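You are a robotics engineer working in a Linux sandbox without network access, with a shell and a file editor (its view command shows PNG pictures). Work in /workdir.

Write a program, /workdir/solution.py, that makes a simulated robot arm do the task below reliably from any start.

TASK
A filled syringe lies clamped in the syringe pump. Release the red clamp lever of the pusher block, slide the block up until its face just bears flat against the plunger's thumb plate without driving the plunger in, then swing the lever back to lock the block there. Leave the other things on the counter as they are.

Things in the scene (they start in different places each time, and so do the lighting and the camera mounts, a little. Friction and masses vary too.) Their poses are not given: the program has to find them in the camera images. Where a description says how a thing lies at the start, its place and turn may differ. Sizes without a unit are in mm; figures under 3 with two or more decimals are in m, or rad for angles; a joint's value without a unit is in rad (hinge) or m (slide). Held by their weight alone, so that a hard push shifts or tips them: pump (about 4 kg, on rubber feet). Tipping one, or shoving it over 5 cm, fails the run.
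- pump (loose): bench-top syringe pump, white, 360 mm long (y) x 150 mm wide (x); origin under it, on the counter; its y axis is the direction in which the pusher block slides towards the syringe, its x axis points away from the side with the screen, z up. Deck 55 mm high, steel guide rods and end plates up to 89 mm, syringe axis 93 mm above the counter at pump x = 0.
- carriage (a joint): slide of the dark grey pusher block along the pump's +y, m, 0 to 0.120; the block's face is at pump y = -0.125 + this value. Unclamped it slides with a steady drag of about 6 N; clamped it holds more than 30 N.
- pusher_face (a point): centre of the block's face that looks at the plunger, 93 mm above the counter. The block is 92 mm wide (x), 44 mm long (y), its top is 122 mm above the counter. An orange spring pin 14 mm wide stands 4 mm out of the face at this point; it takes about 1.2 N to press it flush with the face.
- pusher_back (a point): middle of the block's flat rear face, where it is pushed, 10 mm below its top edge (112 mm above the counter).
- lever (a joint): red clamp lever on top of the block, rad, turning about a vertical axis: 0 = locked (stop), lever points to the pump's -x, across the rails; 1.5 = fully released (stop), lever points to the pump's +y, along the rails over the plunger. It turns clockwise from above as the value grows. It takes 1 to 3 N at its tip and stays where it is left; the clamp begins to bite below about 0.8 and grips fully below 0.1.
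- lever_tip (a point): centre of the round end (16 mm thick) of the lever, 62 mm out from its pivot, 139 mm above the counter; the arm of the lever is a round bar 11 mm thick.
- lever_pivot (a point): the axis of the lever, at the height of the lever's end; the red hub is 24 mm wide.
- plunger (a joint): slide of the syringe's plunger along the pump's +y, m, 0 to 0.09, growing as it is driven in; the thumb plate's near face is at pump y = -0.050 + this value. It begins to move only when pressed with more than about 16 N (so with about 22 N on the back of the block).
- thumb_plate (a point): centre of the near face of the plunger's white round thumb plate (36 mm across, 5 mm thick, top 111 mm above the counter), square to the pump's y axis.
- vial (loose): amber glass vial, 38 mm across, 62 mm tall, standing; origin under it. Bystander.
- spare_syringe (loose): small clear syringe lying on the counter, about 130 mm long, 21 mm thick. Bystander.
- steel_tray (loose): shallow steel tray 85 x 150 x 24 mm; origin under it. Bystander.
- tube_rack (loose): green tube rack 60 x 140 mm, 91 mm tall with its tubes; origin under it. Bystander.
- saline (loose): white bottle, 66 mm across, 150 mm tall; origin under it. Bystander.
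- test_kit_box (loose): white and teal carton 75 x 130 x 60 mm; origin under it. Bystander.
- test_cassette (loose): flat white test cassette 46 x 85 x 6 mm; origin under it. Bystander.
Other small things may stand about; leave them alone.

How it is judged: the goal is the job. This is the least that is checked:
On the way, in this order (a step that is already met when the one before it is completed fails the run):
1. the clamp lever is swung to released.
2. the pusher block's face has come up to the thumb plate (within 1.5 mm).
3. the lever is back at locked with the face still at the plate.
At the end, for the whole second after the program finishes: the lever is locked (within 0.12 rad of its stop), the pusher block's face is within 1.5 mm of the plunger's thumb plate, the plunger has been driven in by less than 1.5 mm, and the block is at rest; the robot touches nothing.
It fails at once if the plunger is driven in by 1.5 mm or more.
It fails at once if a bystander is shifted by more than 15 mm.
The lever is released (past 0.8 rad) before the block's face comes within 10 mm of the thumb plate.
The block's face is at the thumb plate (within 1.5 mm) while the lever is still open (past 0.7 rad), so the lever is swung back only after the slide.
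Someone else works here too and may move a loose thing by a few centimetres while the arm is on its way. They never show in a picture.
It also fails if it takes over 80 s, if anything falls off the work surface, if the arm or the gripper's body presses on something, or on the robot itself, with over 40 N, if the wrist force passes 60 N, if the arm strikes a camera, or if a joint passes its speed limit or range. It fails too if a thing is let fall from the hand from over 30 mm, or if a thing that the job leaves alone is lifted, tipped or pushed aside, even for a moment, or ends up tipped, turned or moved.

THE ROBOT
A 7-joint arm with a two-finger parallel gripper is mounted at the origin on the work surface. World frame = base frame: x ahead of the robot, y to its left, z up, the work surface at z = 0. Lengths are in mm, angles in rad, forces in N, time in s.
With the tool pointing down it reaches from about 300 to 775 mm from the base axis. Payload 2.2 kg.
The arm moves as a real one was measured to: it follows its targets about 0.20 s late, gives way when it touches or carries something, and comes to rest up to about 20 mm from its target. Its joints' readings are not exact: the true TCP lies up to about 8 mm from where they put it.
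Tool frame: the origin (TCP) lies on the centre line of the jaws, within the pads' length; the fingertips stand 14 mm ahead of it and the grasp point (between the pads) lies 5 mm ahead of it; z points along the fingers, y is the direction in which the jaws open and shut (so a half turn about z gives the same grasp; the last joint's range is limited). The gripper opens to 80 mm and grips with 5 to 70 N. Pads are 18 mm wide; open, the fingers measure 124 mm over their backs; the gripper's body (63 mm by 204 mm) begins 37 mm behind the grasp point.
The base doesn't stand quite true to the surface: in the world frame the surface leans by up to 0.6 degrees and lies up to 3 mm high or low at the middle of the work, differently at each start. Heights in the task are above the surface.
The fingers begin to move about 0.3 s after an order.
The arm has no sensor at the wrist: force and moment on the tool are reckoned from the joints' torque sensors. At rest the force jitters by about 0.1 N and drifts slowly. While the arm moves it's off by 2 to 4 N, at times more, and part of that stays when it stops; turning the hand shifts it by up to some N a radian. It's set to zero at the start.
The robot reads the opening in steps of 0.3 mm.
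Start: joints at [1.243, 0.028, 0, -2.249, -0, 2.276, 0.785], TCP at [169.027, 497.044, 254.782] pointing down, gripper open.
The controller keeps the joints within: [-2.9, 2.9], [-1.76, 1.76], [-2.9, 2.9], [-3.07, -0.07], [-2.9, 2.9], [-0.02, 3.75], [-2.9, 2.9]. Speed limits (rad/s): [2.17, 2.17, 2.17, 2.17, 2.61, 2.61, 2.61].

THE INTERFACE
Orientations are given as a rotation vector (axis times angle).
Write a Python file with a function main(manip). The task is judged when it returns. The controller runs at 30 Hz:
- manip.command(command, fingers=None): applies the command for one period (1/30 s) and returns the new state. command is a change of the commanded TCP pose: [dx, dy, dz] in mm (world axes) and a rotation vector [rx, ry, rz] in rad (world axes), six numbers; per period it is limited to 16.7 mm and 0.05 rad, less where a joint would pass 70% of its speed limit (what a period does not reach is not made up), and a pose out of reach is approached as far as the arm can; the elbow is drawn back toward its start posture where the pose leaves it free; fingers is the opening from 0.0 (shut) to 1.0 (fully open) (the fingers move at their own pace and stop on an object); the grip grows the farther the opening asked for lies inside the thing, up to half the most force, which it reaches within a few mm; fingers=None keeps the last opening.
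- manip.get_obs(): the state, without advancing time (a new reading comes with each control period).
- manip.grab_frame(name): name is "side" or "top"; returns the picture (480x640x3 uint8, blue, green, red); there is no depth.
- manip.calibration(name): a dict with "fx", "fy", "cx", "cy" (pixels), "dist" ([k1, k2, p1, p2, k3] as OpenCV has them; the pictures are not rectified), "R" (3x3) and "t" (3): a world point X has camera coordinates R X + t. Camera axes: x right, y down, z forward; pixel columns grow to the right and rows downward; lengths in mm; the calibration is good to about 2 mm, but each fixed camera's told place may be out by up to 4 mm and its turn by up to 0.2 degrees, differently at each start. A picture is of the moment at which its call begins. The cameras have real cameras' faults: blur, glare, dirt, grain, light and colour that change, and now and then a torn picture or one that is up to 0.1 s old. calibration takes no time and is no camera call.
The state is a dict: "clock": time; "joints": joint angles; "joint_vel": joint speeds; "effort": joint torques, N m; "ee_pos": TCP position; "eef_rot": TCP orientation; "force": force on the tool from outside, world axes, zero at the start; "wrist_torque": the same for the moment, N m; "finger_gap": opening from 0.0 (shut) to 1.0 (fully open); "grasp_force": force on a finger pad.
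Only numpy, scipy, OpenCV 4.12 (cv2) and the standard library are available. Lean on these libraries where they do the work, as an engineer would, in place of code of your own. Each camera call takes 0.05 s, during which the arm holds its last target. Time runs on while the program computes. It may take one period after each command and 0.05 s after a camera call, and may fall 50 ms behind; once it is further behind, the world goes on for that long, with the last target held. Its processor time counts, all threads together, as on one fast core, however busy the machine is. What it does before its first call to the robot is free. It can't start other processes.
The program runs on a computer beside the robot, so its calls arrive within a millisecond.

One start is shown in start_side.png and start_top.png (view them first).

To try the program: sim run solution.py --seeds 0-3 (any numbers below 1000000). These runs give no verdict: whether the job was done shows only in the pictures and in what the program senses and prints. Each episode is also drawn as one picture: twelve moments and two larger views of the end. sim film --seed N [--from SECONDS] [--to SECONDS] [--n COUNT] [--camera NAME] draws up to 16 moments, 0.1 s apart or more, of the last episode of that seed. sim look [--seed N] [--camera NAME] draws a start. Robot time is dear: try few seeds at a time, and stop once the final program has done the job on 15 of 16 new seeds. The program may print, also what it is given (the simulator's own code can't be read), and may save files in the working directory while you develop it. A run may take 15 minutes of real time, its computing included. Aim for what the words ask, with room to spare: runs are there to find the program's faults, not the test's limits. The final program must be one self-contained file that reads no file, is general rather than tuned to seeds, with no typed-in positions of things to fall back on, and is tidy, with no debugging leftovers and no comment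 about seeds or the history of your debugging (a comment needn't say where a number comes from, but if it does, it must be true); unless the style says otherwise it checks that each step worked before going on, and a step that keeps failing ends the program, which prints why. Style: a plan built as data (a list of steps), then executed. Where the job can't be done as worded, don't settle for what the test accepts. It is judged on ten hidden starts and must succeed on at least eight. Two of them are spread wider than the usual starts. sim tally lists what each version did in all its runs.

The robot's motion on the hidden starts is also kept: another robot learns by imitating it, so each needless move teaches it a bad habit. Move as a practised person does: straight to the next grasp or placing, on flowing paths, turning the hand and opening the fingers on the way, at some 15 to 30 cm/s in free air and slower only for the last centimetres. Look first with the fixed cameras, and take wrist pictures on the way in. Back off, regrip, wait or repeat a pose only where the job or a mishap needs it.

View /workdir/start_side.png

View /workdir/start_top.png

```bash
cd /workdir; ls -la; sim --help; sim run --help; sim look --help; nproc; python3 -c "import cv2,scipy;print(cv2.__version__,scipy.__version__)"
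```

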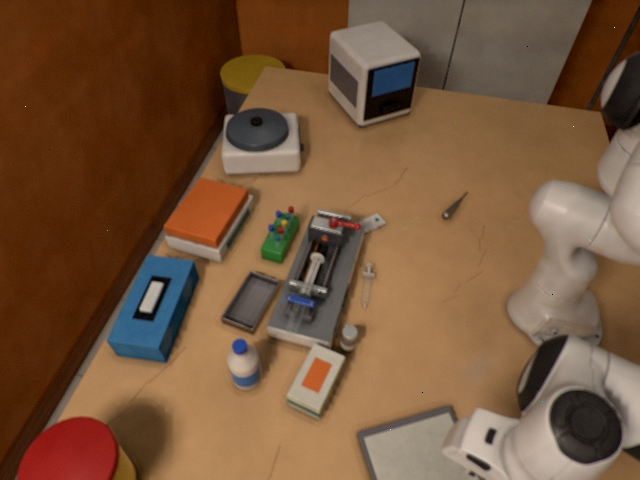

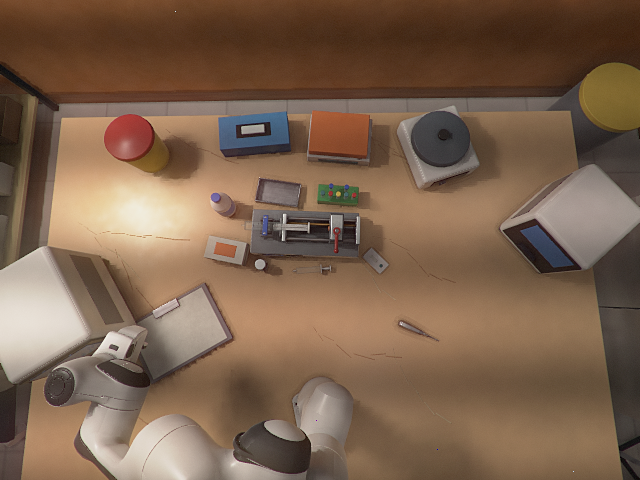

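```text
total 836
drwxr-xr-x  3 agent agent   4096 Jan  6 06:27 .
drwxr-xr-x 23 root  root    4096 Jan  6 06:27 ..
drwxr-xr-x  2 agent agent   4096 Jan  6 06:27 pics
-rw-r--r--  1 agent agent 412658 Jan  1  1970 start_side.png
-rw-r--r--  1 agent agent 429436 Jan  1  1970 start_top.png
usage: sim [-h] {run,look,film,tally} ...

positional arguments:
  {run,look,film,tally}

options:
  -h, --help            show this help message and exit
usage: sim run [-h] [--seeds SEEDS] [--film] program

positional arguments:
  program

options:
  -h, --help     show this help message and exit
  --seeds SEEDS
  --film
usage: sim look [-h] [--seed SEED] [--camera CAMERA]

options:
  -h, --help       show this help message and exit
  --seed SEED
  --camera CAMERA
4
4.12.0 1.16.1
```

```bash
cd /workdir; mkdir -p d; cat > probe.py <<'E'
import numpy as np, cv2, pickle, time, os
def main(m):
    o=m.get_obs(); print(o)
    c={n:m.calibration(n) for n in("side","top")}; print(c)
    f={n:[m.grab_frame(n) for _ in range(4)] for n in c}
    k=len(os.listdir('/workdir/d'))
    pickle.dump((c,f),open('/workdir/d/%d_%d.pkl'%(k,int(abs(c['top']['t'][0])*1000)),'wb'))
E
sim run probe.py --seeds 0-1; ls d pics; sim look --seed 2; sim film --help; sim tally
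```

```text
seed 0: ran (1.7 s)
  peaks (forces smoothed over 0.04 s; joint_speed as a share of its limit): {'wrist_N': 0.04, 'joint_speed': 0.0}
  printed:
    {'clock': 0.0, 'joints': array([ 1.24289185e+00,  2.86839851e-02,  1.16091793e-04, -2.25475234e+00,
           -2.03159943e-08,  2.27581228e+00,  7.85415795e-01]), 'joint_vel': array([-0.00199117, -0.00036243, -0.00157993,  0.00027072,  0.00090593,
            0.00279672,  0.00032541]), 'effort': array([-9.43806492e-02, -3.00108152e+01, -1.28060824e-02,  2.17745582e+01,
            4.69941193e-01,  2.55701248e+00,  2.42450656e-02]), 'ee_pos': array([168.2023074 , 494.63247281, 251.58954883]), 'eef_rot': array([ 2.55052439,  1.82660322, -0.0097256 ]), 'force': array([0., 0., 0.]), 'wrist_torque': array([-0.00322644, -0.00208698, -0.00485308]), 'grasp_force': 0.0, 'finger_gap': 1.0017391304347827}
    {'side': {'fx': 463.7066666666666, 'fy': 463.8733333333333, 'cx': 321.42, 'cy': 239.59333333333333, 'dist': array([ 8.700e-03, -5.664e-02, -3.500e-04,  8.000e-05,  3.764e-02]), 'R': array([[-0.97122934, -0.23786647,  0.01153776],
           [-0.19016436,  0.74547067, -0.63883565],
           [ 0.14335652, -0.62265   , -0.76925671]]), 't': array([ 530.47814517,  191.87272367, 1130.19959026])}, 'top': {'fx': 366.73, 'fy': 366.79, 'cx': 320.78, 'cy': 231.74, 'dist': array([-3.283e-02,  3.659e-02, -2.300e-04,  3.000e-05, -1.260e-02]), 'R': array([[-0.00587482, -0.99997608, -0.00365052],
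           [-0.98315959,  0.00644275, -0.18263547],
           [ 0.18265462,  0.0025161 , -0.98317392]]), 't': array([ -21.69724179,  562.09154111, 1147.11962057])}}
seed 1: ran (1.7 s)
  peaks (forces smoothed over 0.04 s; joint_speed as a share of its limit): {'wrist_N': 0.02, 'joint_speed': 0.0}
  printed:
    {'clock': 0.0, 'joints': array([ 1.24290191e+00,  2.87150293e-02,  1.02073105e-04, -2.25474634e+00,
            2.76686947e-06,  2.27584553e+00,  7.85395823e-01]), 'joint_vel': array([-0.00168974, -0.00013611,  0.00193684,  0.0015443 ,  0.00120255,
            0.00142773,  0.0006752 ]), 'effort': array([-2.66104062e-01, -2.97886836e+01, -1.65262205e-01,  2.19081732e+01,
            5.09332415e-01,  2.58680420e+00,  2.34556706e-02]), 'ee_pos': array([168.20618737, 494.63823099, 251.57879005]), 'eef_rot': array([ 2.55051652,  1.82662499, -0.0097168 ]), 'force': array([0., 0., 0.]), 'wrist_torque': array([ 0.00478907, -0.01095716,  0.00324179]), 'grasp_force': 0.0, 'finger_gap': 1.0017391304347827}
    {'side': {'fx': 463.7066666666666, 'fy': 463.8733333333333, 'cx': 321.42, 'cy': 239.59333333333333, 'dist': array([ 8.700e-03, -5.664e-02, -3.500e-04,  8.000e-05,  3.764e-02]), 'R': array([[-0.97930594, -0.20230077, -0.00585373],
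           [-0.15236326,  0.7559871 , -0.63660737],
           [ 0.1332115 , -0.62254148, -0.77116587]]), 't': array([ 537.9652257 ,  158.61522122, 1154.14707523])}, 'top': {'fx': 366.73, 'fy': 366.79, 'cx': 320.78, 'cy': 231.74, 'dist': array([-3.283e-02,  3.659e-02, -2.300e-04,  3.000e-05, -1.260e-02]), 'R': array([[-0.01991747, -0.99979839, -0.00254449],
           [-0.98296494,  0.02004709, -0.18269657],
           [ 0.18271075, -0.00113771, -0.98316605]]), 't': array([-9.30485386e-01,  5.61290431e+02,  1.16916330e+03])}}
2 run
d:
0_21697.pkl
1_930.pkl

pics:
picture: /workdir/pics/look_1.png
usage: sim film [-h] [--seed SEED] [--from START] [--to STOP] [--n N]
                [--camera CAMERA]

options:
  -h, --help       show this help message and exit
  --seed SEED
  --from START
  --to STOP
  --n N
  --camera CAMERA
version 1, probe.py: 2 runs, on seeds 0-1; peak wrist force 0 N, highest fall 0 mm, largest shift of a thing to be left alone 0 mm
The program as it stands hasn't run.
```

```bash
cd /workdir; sim run probe.py --seeds 2-11 | grep seed; cat > v.py <<'E'
import pickle,glob,cv2,numpy as np
fs=sorted(glob.glob('d/*.pkl'),key=lambda s:int(s[2:].split('_')[0]))
def proj(c,P):
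    return cv2.projectPoints(np.array(P,float).reshape(-1,3),cv2.Rodrigues(c['R'])[0],c['t'],np.array([[c['fx'],0,c['cx']],[0,c['fy'],c['cy']],[0,0,1]]),c['dist'])[0].reshape(-1,2)
if __name__=='__main__':
  for n in('top','side'):
    T=[]
    for f in fs:
        c,I=pickle.load(open(f,'rb'))
        u,v=proj(c[n],[530,0,80])[0].astype(int)
        T.append(cv2.resize(I[n][0][v-90:v+90,u-110:u+110],None,fx=2,fy=2,interpolation=cv2.INTER_CUBIC))
    cv2.imwrite(f'pics/{n}.png',np.vstack([np.hstack(T[i:i+4]) for i in range(0,12,4)]))
E
python3 v.py; ls d
```

View /workdir/pics/top.png

View /workdir/pics/side.png

View /workdir/pics/look_1.png

```text
seed 2: ran (1.7 s)
seed 3: ran (1.7 s)
seed 4: ran (1.76 s, 0.06 s of it while the program computed)
seed 5: ran (1.77 s, 0.07 s of it while the program computed)
seed 6: ran (1.7 s)
seed 7: ran (1.7 s)
seed 8: ran (1.7 s)
seed 9: ran (1.7 s)
seed 10: ran (1.7 s)
seed 11: ran (1.7 s)
0_21697.pkl
10_42866.pkl
11_1911.pkl
1_930.pkl
2_34016.pkl
3_9042.pkl
4_12182.pkl
5_14613.pkl
6_32911.pkl
7_14998.pkl
8_45984.pkl
9_3657.pkl
```

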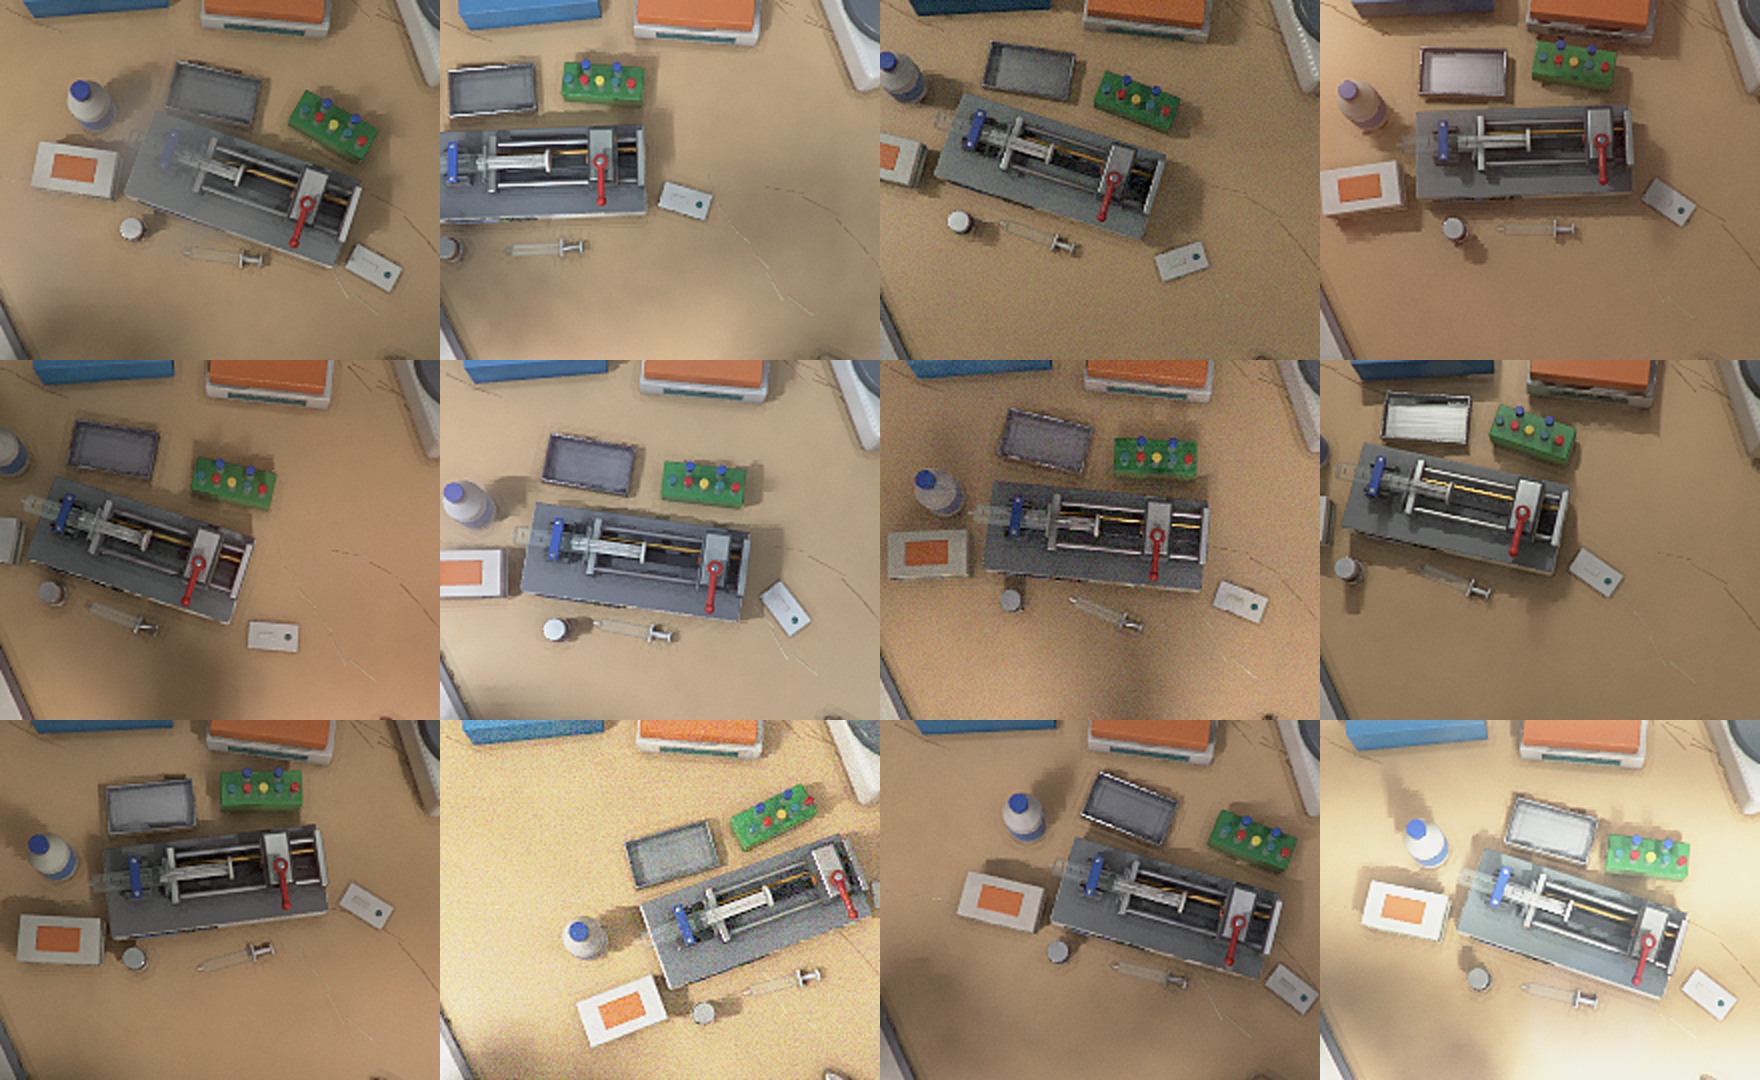

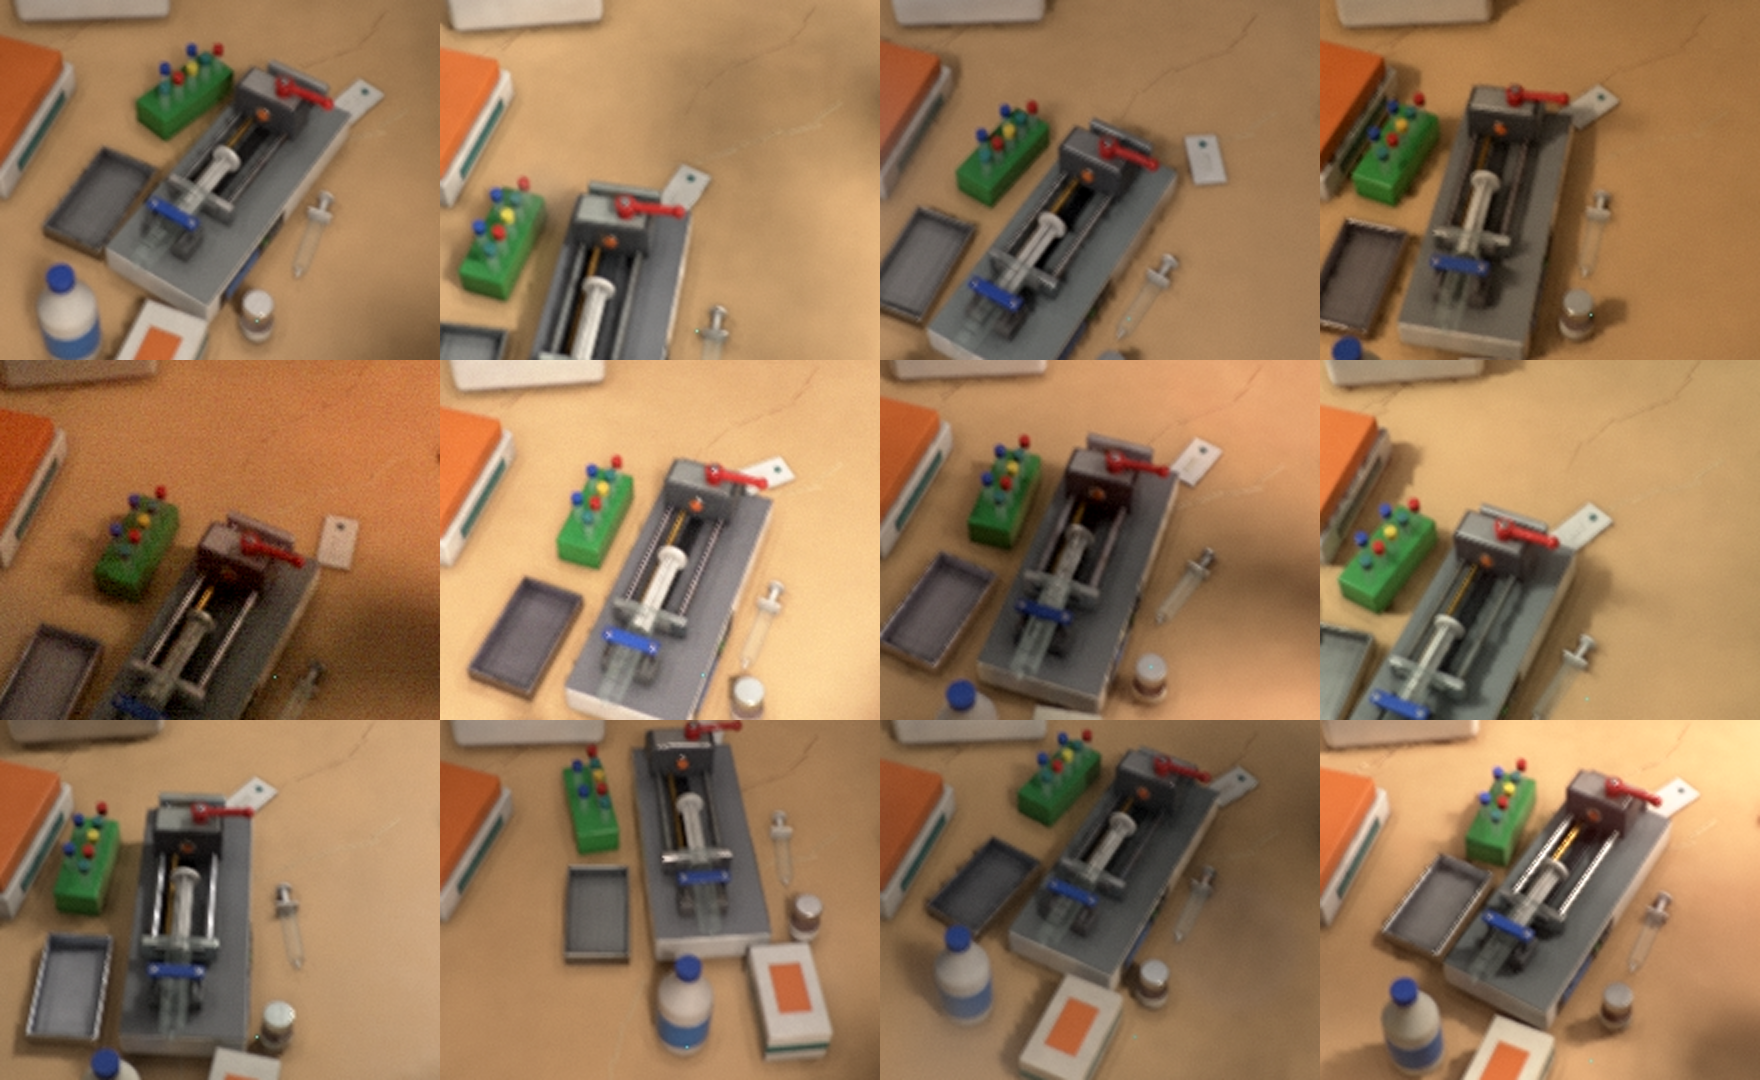

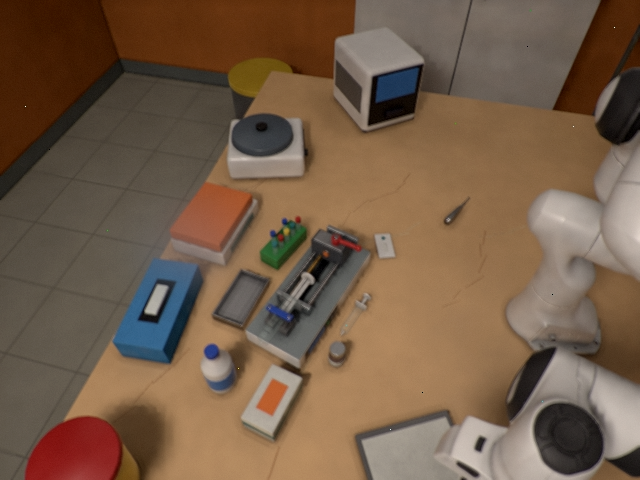

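```bash
cd /workdir; cat > z.py <<'E'
from v import *
T=[]
for i in (3,5,7):
    c,I=pickle.load(open(fs[i],'rb'))
    row=[]
    for n in('top','side'):
        u,v=proj(c[n],[530,20,80])[0].astype(int)
        im=np.mean(I[n],0).astype(np.uint8)
        row.append(cv2.resize(im[v-45-20*(n=='side'):v+45-20*(n=='side'),u-80:u+80],None,fx=6,fy=6,interpolation=cv2.INTER_CUBIC))
    T.append(np.hstack(row))
cv2.imwrite('pics/z.png',np.vstack(T))
E
python3 z.py
```

View /workdir/pics/z.png

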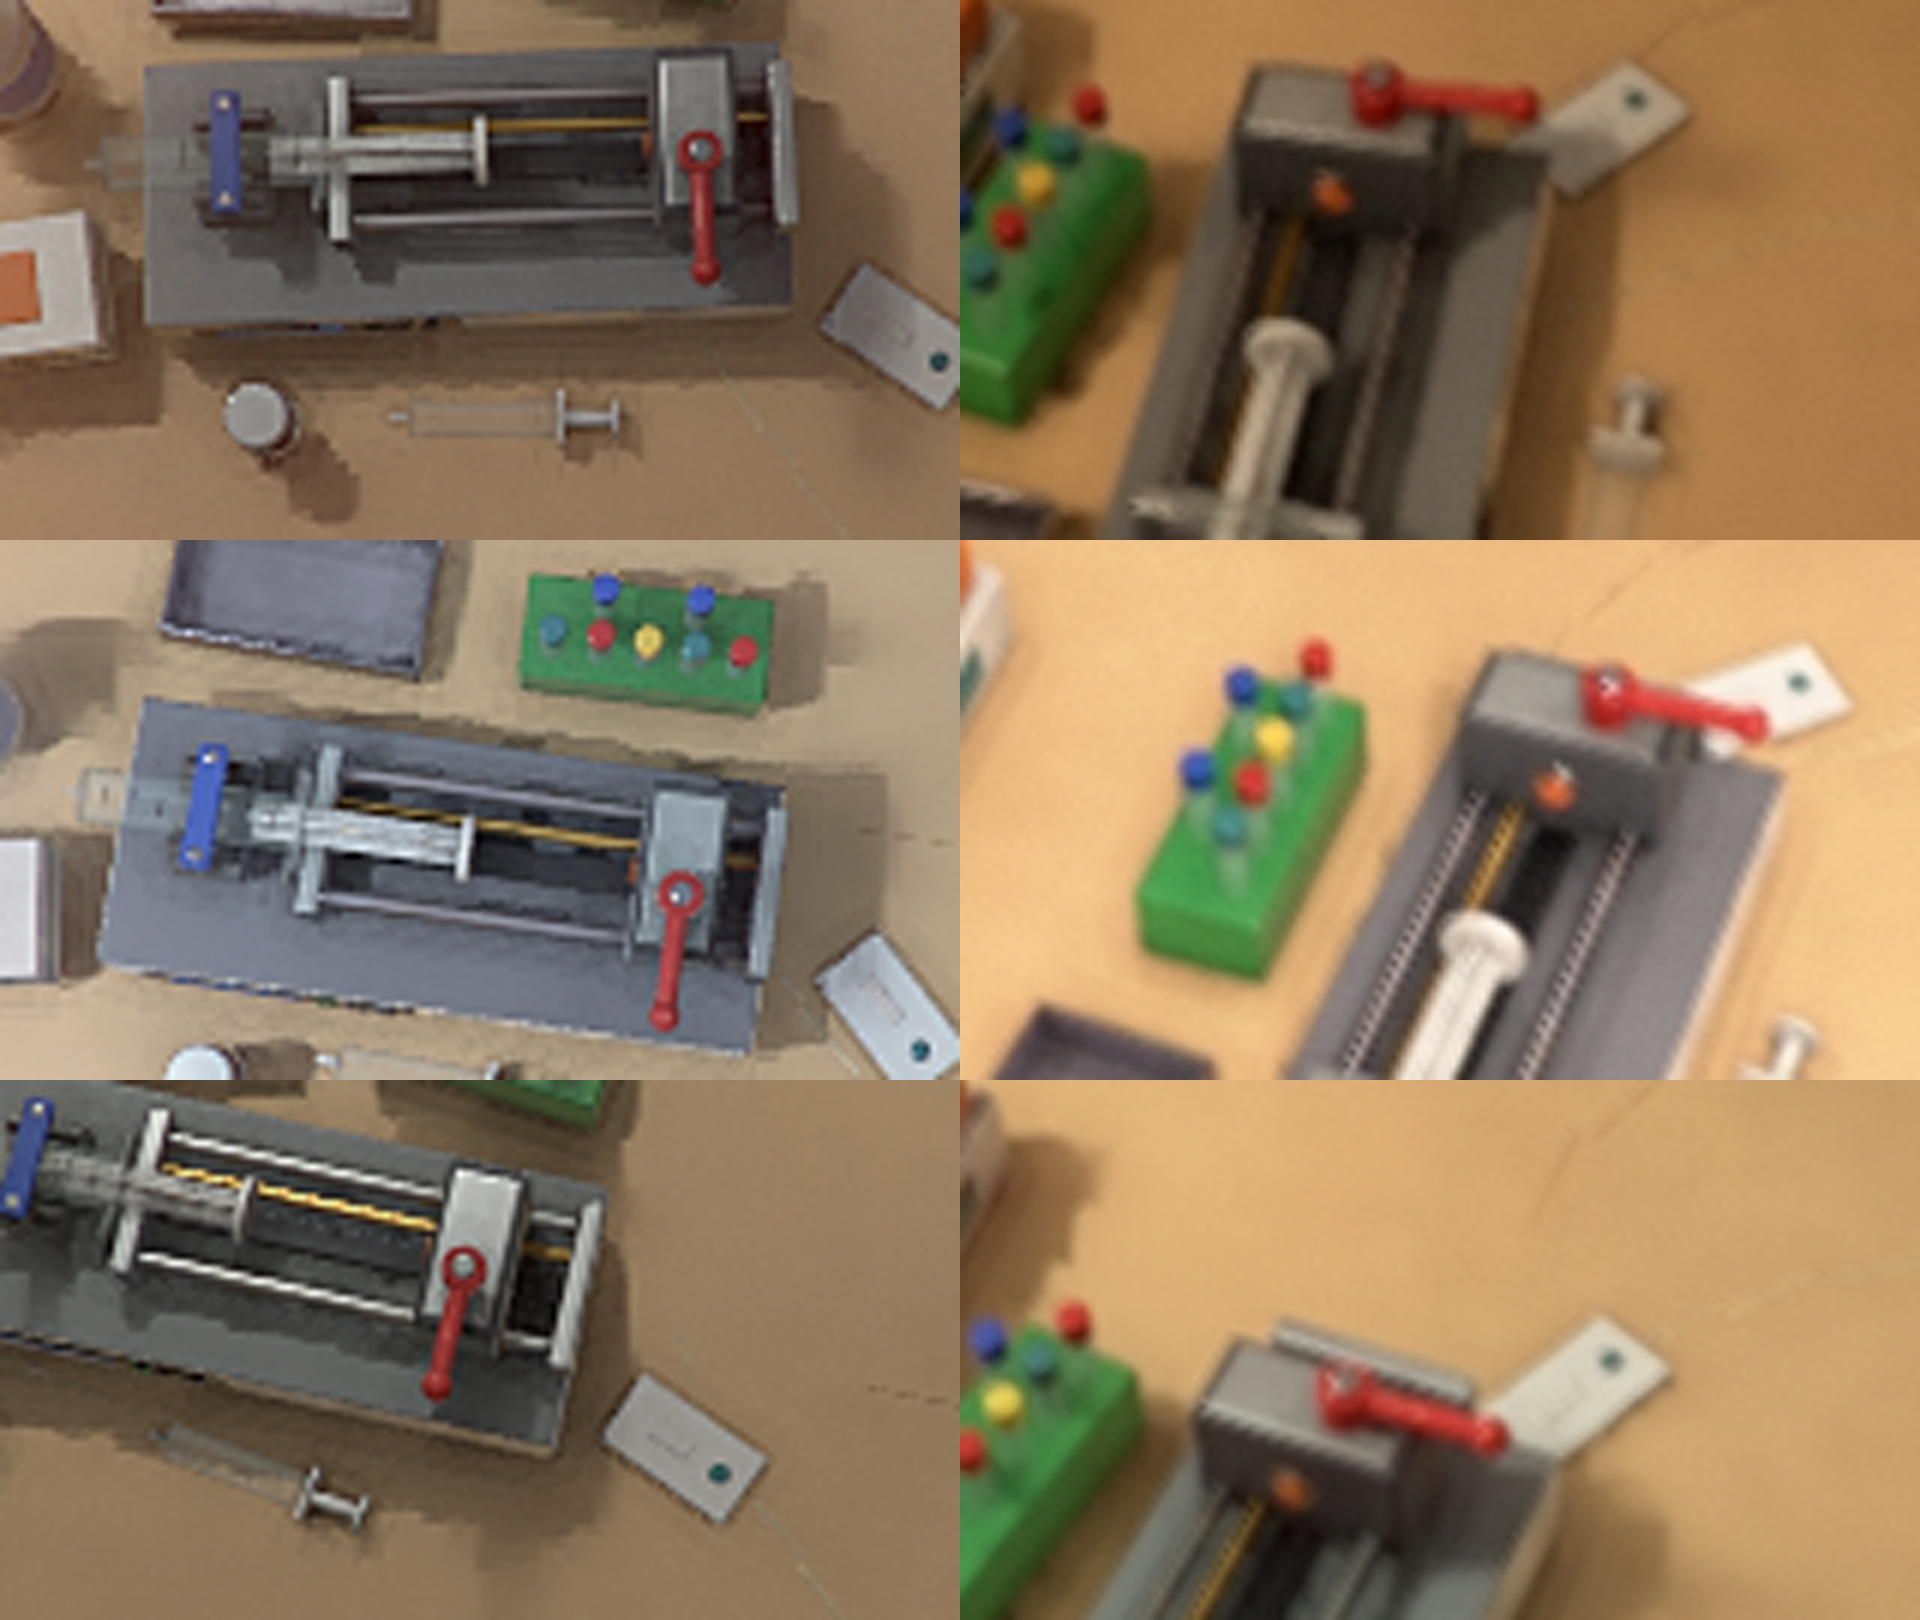

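```bash
cd /workdir; cat > f.py <<'E'
from v import *
def feats(im):
    L=np.log(cv2.GaussianBlur(im.astype(np.float32),(0,0),0.7)+20)
    b,g,r=cv2.split(L)
    red=(r-g)-np.maximum(g-b,0)*1.0
    blue=b-(g+r)/2
    return red,blue
for n in('top','side'):
    T=[];
    for f in fs:
        c,I=pickle.load(open(f,'rb'))
        u,v=proj(c[n],[530,0,80])[0].astype(int)
        r,b=feats(I[n][0][v-100:v+100,u-110:u+110])
        T.append(cv2.resize(np.clip(np.dstack([b*250+60,0*b,r*250+60]),0,255).astype(np.uint8),None,fx=1.5,fy=1.5))
    cv2.imwrite(f'pics/{n}.png',np.vstack([np.hstack(T[i:i+6]) for i in range(0,12,6)]))
cv2.imwrite('pics/z.png',np.vstack([cv2.imread('pics/top.png'),cv2.imread('pics/side.png')]))
E
python3 f.py
```

View /workdir/pics/z.png

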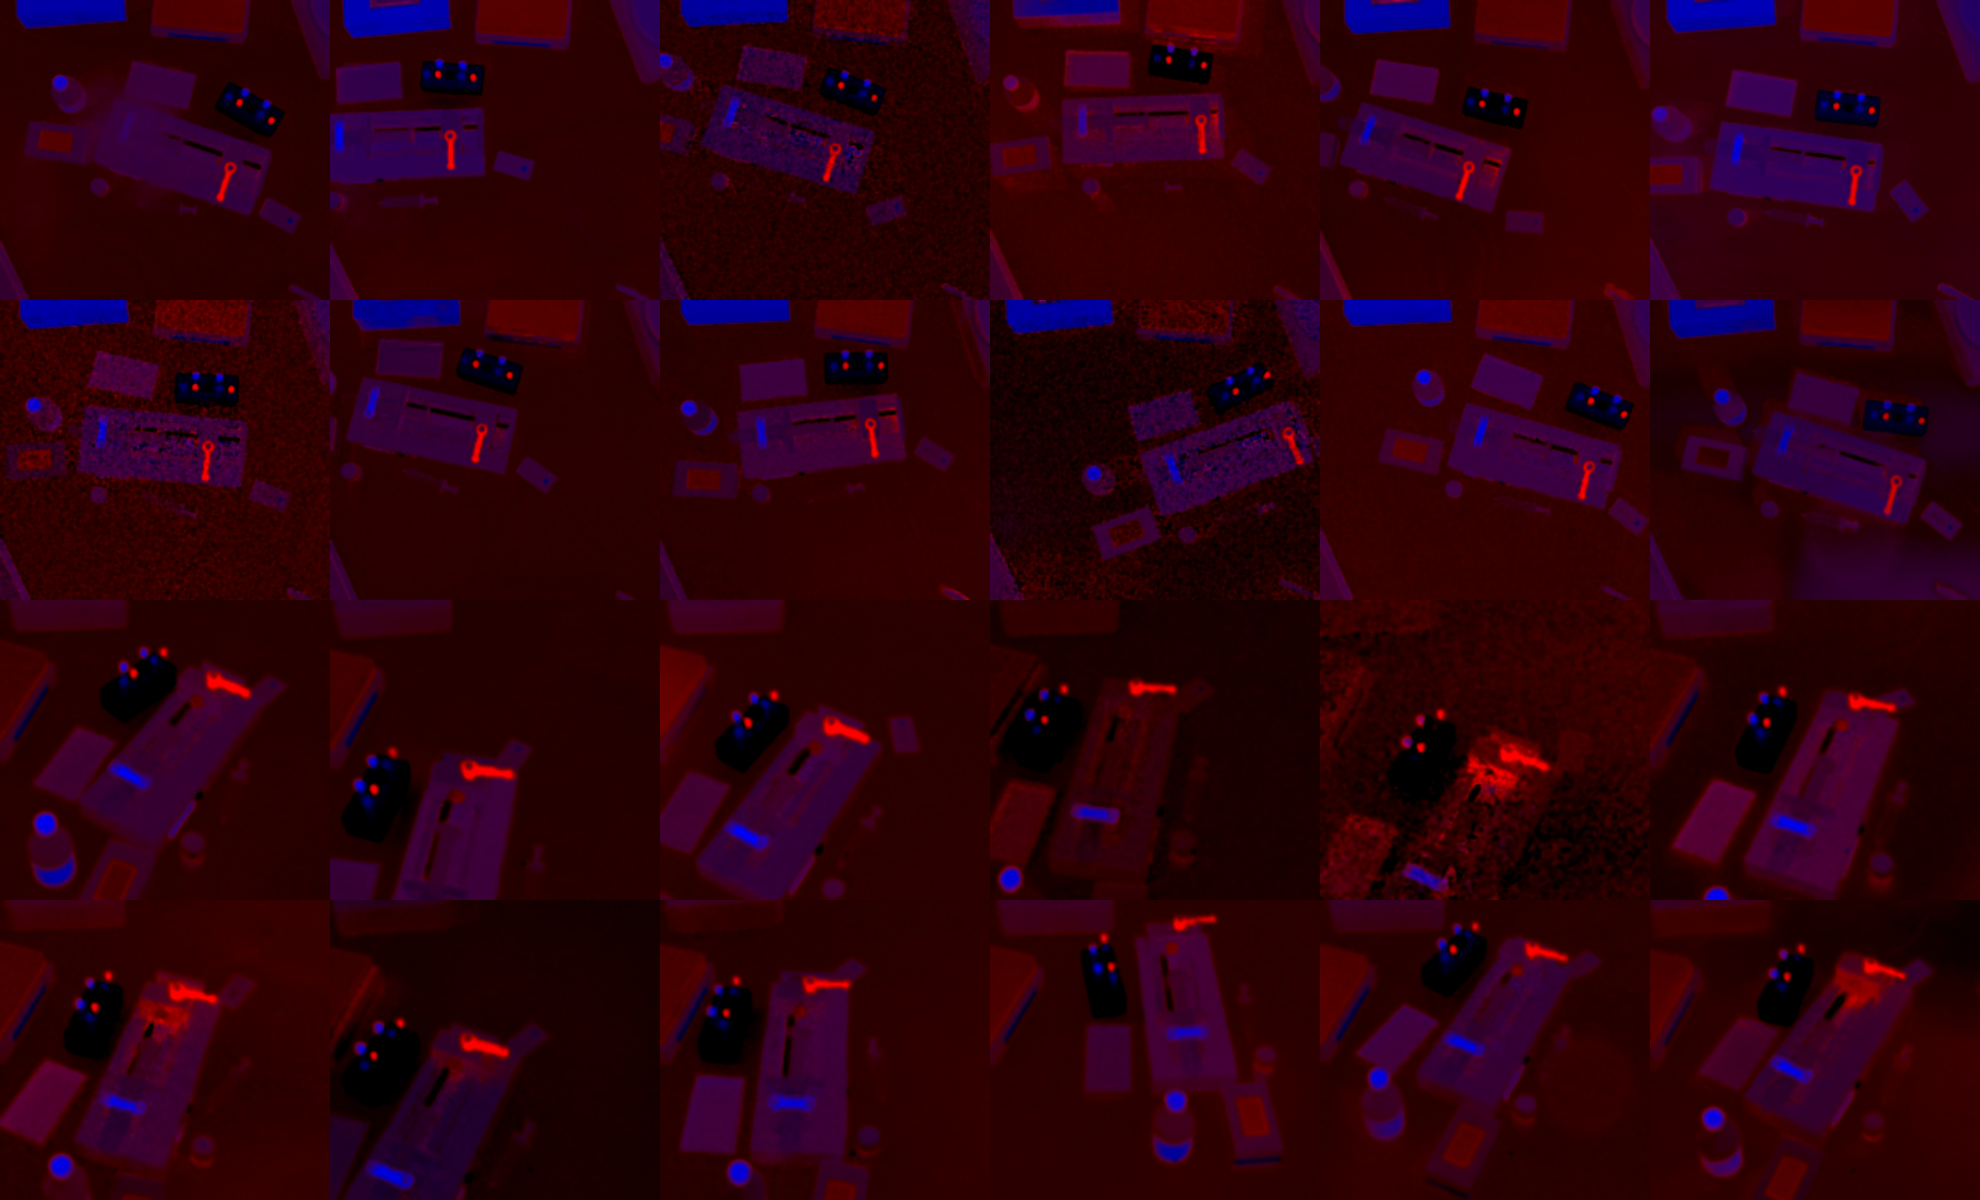

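```bash
cd /workdir; cat > vis.py <<'E'
from collections import namedtuple

import cv2
import numpy as np
from scipy.optimize import least_squares
from scipy.spatial.transform import Rotation
from scipy.special import expit

cv2.setNumThreads(1)

LEVER_Z = 139.0
LEVER_LENGTH = 62.0
CLAMP_Z = 115.0

def redness(b, g, r):
    return r - g - np.maximum(g - b, 0)

def blueness(b, g, r):
    return b - (g + r) / 2

# A coloured part is a set of round bars (end, end, radius) in its own frame.
Part = namedtuple("Part", "colour height bars")
LEVER = Part(redness, LEVER_Z, [((0, 0, -9), (0, 0, -1), 12.0),
                                ((0, 0, 0), (-LEVER_LENGTH, 0, 0), 5.5),
                                ((-LEVER_LENGTH, 0, 0), (-LEVER_LENGTH, 0, 0), 8.0)])
CLAMP = Part(blueness, CLAMP_Z, [((-28, 0, 0), (28, 0, 0), 8.0)])


def place(pose, points, height=0.0):
    """World coordinates of points given in the frame of a planar pose (x, y, turn)."""
    c, s = np.cos(pose[2]), np.sin(pose[2])
    return np.asarray(points, float) @ np.array([[c, s, 0], [-s, c, 0], [0, 0, 1]]) + (pose[0], pose[1], height)


def bar_distance(points, a, b):
    """Distance of 2-D points from the segment a-b."""
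    along = np.clip((points - a) @ (b - a) / max((b - a) @ (b - a), 1e-9), 0, 1)
    return np.linalg.norm(points - a - along[..., None] * (b - a), axis=-1)


class Picture:
    def __init__(self, image, calibration):
        self.image, self.cal = image, calibration

    def project(self, points):
        c = self.cal
        p = points @ c["R"].T + c["t"]
        x, y = p[..., 0] / p[..., 2], p[..., 1] / p[..., 2]
        k1, k2, p1, p2, k3 = c["dist"]
        r2=x*x+y*y
        k=1+r2*(k1+r2*(k2+r2*k3))
        return np.stack([c["fx"]*(x*k+2*p1*x*y+p2*(r2+2*x*x))+c["cx"], c["fy"]*(y*k+p1*(r2+2*y*y)+2*p2*x*y)+c["cy"]],-1)

    def plan_view(self, pose, xs, ys, height):
        """The picture resampled on a level grid in the frame of pose; indexed [x, y]."""
        grid = np.stack(np.meshgrid(xs, ys, [0.0], indexing="ij"), -1)[:, :, 0]
        pixels = self.project(place(pose, grid, height)).astype(np.float32)
        return cv2.remap(self.image, pixels, None, cv2.INTER_LINEAR, borderMode=cv2.BORDER_REPLICATE)

    def fit(self, part, guess, margin=5):
        ends = np.array([bar[:2] for bar in part.bars], float)
        centre = place(guess, (0, 0, 0), part.height)
        scale = self.cal["fx"] / (self.cal["R"] @ centre + self.cal["t"])[2]
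        radii = [bar[2] * scale for bar in part.bars]

        def outside(pose, pixels):
            seen = self.project(place(pose, ends, part.height))
            return np.min([bar_distance(pixels, a, b) - r for (a, b), r in zip(seen, radii)], axis=0)

        u, v = self.project(centre).astype(int)
        rows, cols = np.mgrid[max(v - 45, 0):min(v + 45, 480), max(u - 45, 0):min(u + 45, 640)]
        pixels = np.stack([cols, rows], -1).reshape(-1, 2)
        pixels = pixels[outside(guess, pixels) < margin]
        colour = tint(self.image[pixels[:, 1], pixels[:, 0]], part)
        colour = standardise(colour)
        result = least_squares(lambda p: standardise(expit(-outside(p, pixels) / 0.6)) - colour,
                               guess, x_scale=(1, 1, 0.02), ftol=1e-3, max_nfev=12)
        return result.x, 1 - result.cost

def standardise(v):
    v = v - v.mean()
    return v / (np.linalg.norm(v) + 1e-9)

def tint(pixels, part):
    return part.colour(*np.moveaxis(np.log(pixels.astype(np.float32) + OFF), -1, 0))
OFF=100
def search(pictures, part, centre, reach, turns, step=4.0):
    """Coarse pose of a part: the best template match, summed over the pictures."""
    half = 20
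    xs, ys = (np.arange(-int(r / step) - half, int(r / step) + half + 1) * step for r in reach)
    views = [tint(p.plan_view((*centre, 0), xs, ys, part.height), part) for p in pictures]
    cells = np.moveaxis(np.mgrid[-half:half + 1, -half:half + 1], 0, -1) * step
    best = (-np.inf, None)
    for turn in turns:
        outside = np.min([bar_distance(cells, *place((0, 0, turn), (a, b))[:, :2]) - r for a, b, r in part.bars], 0)
        template = expit(-outside / 2).astype(np.float32)
        mask = (outside < 14).astype(np.float32)
        template = mask * (template - template[mask > 0].mean())
        template /= np.linalg.norm(template)
        score = 0
        for view in views:
            total, squares = (cv2.matchTemplate(v, mask, cv2.TM_CCORR) for v in (view, view ** 2))
            spread = np.sqrt(np.maximum(squares - total ** 2 / mask.sum(), 0) + mask.sum() * 0.02 ** 2)
            score = score + cv2.matchTemplate(view, template, cv2.TM_CCORR) / spread
        i, j = np.unravel_index(np.argmax(score), score.shape)
        if score[i, j] > best[0]:
            best = score[i, j], np.array([centre[0] + xs[i + half], centre[1] + ys[j + half], turn])
    return best[1],best[0]/len(pictures)
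E
cat > t1.py <<'E'
from v import fs; from vis import *; import vis,pickle,time
np.set_printoptions(precision=2,suppress=True,linewidth=200)
R=[];out=[]
for f in fs:
    c,I=pickle.load(open(f,'rb'))
    P=[Picture(I[n][0],c[n]) for n in('top','side')]
    t=time.time()
    g,s=search(P,LEVER,(530,0),(250,400),np.radians(np.arange(-180,180,12)));t1=time.time()
    L=[p.fit(LEVER,g) for p in P];t2=time.time()
    b,sb=search(P,CLAMP,place(L[0][0],(14,260,0))[:2],(60,60),[L[0][0][2]])
    B=[p.fit(CLAMP,b) for p in P]
    print(f[2:5],'%.2f %.2f'%(s,sb),*[np.r_[x[:2],np.degrees(x[2]),q] for x,q in L+B],'%.3f %.3f'%(t1-t,t2-t1))
    R.append(np.r_[L[1][0]-L[0][0],B[1][0]-B[0][0]])
    d=B[0][0]-L[0][0]; yaw=np.arctan2(-d[0],d[1])+np.arcsin(14/np.hypot(*d[:2]));print('      yaw',np.degrees(yaw),np.hypot(*d[:2]))
    out.append((L,B,yaw))
print(np.median(R,0),np.std(R,0))
pickle.dump(out,open('fit.pk','wb'))
E
python3 t1.py
```

```text
0_2 0.75 0.81 [ 484.87 -127.81  -19.93    0.85] [ 478.62 -126.32  -18.35    0.93] [574.8   82.14 -19.61   0.87] [567.76  84.86 -19.39   0.92] 0.186 0.034
      yaw -19.67309727045914 228.39867415486046
1_9 0.78 0.88 [555.14  93.05   1.11   0.84] [555.84  87.44   1.2    0.93] [563.8  329.89   1.3    0.88] [566.   327.08   1.09   0.93] 0.142 0.031
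      yaw 1.291869192597564 236.99928622196856
2_3 0.69 0.77 [525.26 -18.99 -16.41   0.8 ] [526.32 -12.46 -14.88   0.93] [604.47 201.4  -16.79   0.84] [604.59 207.51 -15.87   0.91] 0.135 0.021
      yaw -16.34344049244807 234.19636212717575
3_9 0.74 0.80 [587.18 -91.3    2.93   0.83] [585.8  -85.84   5.37   0.95] [587.7  157.86   2.82   0.86] [584.98 163.17   4.03   0.94] 0.140 0.028
      yaw 3.1009797941460886 249.16420526754337
4_1 0.80 0.80 [487.38  35.8  -16.75   0.86] [489.11  36.19 -16.79   0.88] [568.69 253.46 -17.49   0.86] [569.35 257.93 -14.77   0.88] 0.122 0.024
      yaw -17.03025451196863 232.3458629555368
5_1 0.78 0.88 [477.67 -78.6   -9.1    0.85] [478.96 -74.54  -5.68   0.94] [530.11 165.95  -8.91   0.87] [530.73 168.44  -8.58   0.94] 0.180 0.035
      yaw -8.895271142953453 250.10763246329856
6_3 0.77 0.82 [532.09 -86.25  -5.28   0.79] [532.15 -86.52  -5.66   0.92] [564.88 134.21  -5.03   0.79] [566.53 137.77  -5.18   0.92] 0.150 0.022
      yaw -4.857771939118956 222.88413234811077
7_1 0.79 0.86 [564.17  28.97 -10.86   0.84] [567.13  30.34 -11.23   0.91] [624.29 264.45 -11.     0.87] [626.45 267.75 -11.27   0.92] 0.151 0.026
      yaw -11.018400326270008 243.034087095425
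8_4 0.81 0.85 [579.96 -90.51   8.68   0.83] [576.83 -93.59   9.05   0.94] [559.84 134.9    8.46   0.87] [557.38 134.1    9.24   0.92] 0.123 0.021
      yaw 8.646535534993891 226.31408304163395
9_3 0.51 0.63 [ 550.78 -273.91   18.45    0.73] [ 547.1  -259.98   24.68    0.95] [486.37 -34.02  19.22   0.8 ] [483.53 -23.84  19.24   0.95] 0.144 0.034
      yaw 18.260406364965963 248.3794320243478
10_ 0.71 0.74 [ 494.41 -212.21  -14.04    0.83] [ 493.31 -203.25  -10.25    0.95] [566.4   13.43 -14.33   0.87] [563.78  21.98 -13.02   0.93] 0.137 0.026
      yaw -14.305314382930089 236.85079120363076
11_ 0.74 0.78 [ 457.36 -164.8   -18.57    0.84] [ 465.33 -160.7   -15.57    0.9 ] [550.19  64.1  -18.69   0.85] [556.98  68.37 -20.24   0.93] 0.137 0.040
      yaw -18.82499911213918 247.00931302083336
[0.38 2.77 0.03 0.37 3.92 0.  ] [3.46 5.08 0.03 3.37 3.41 0.02]
```

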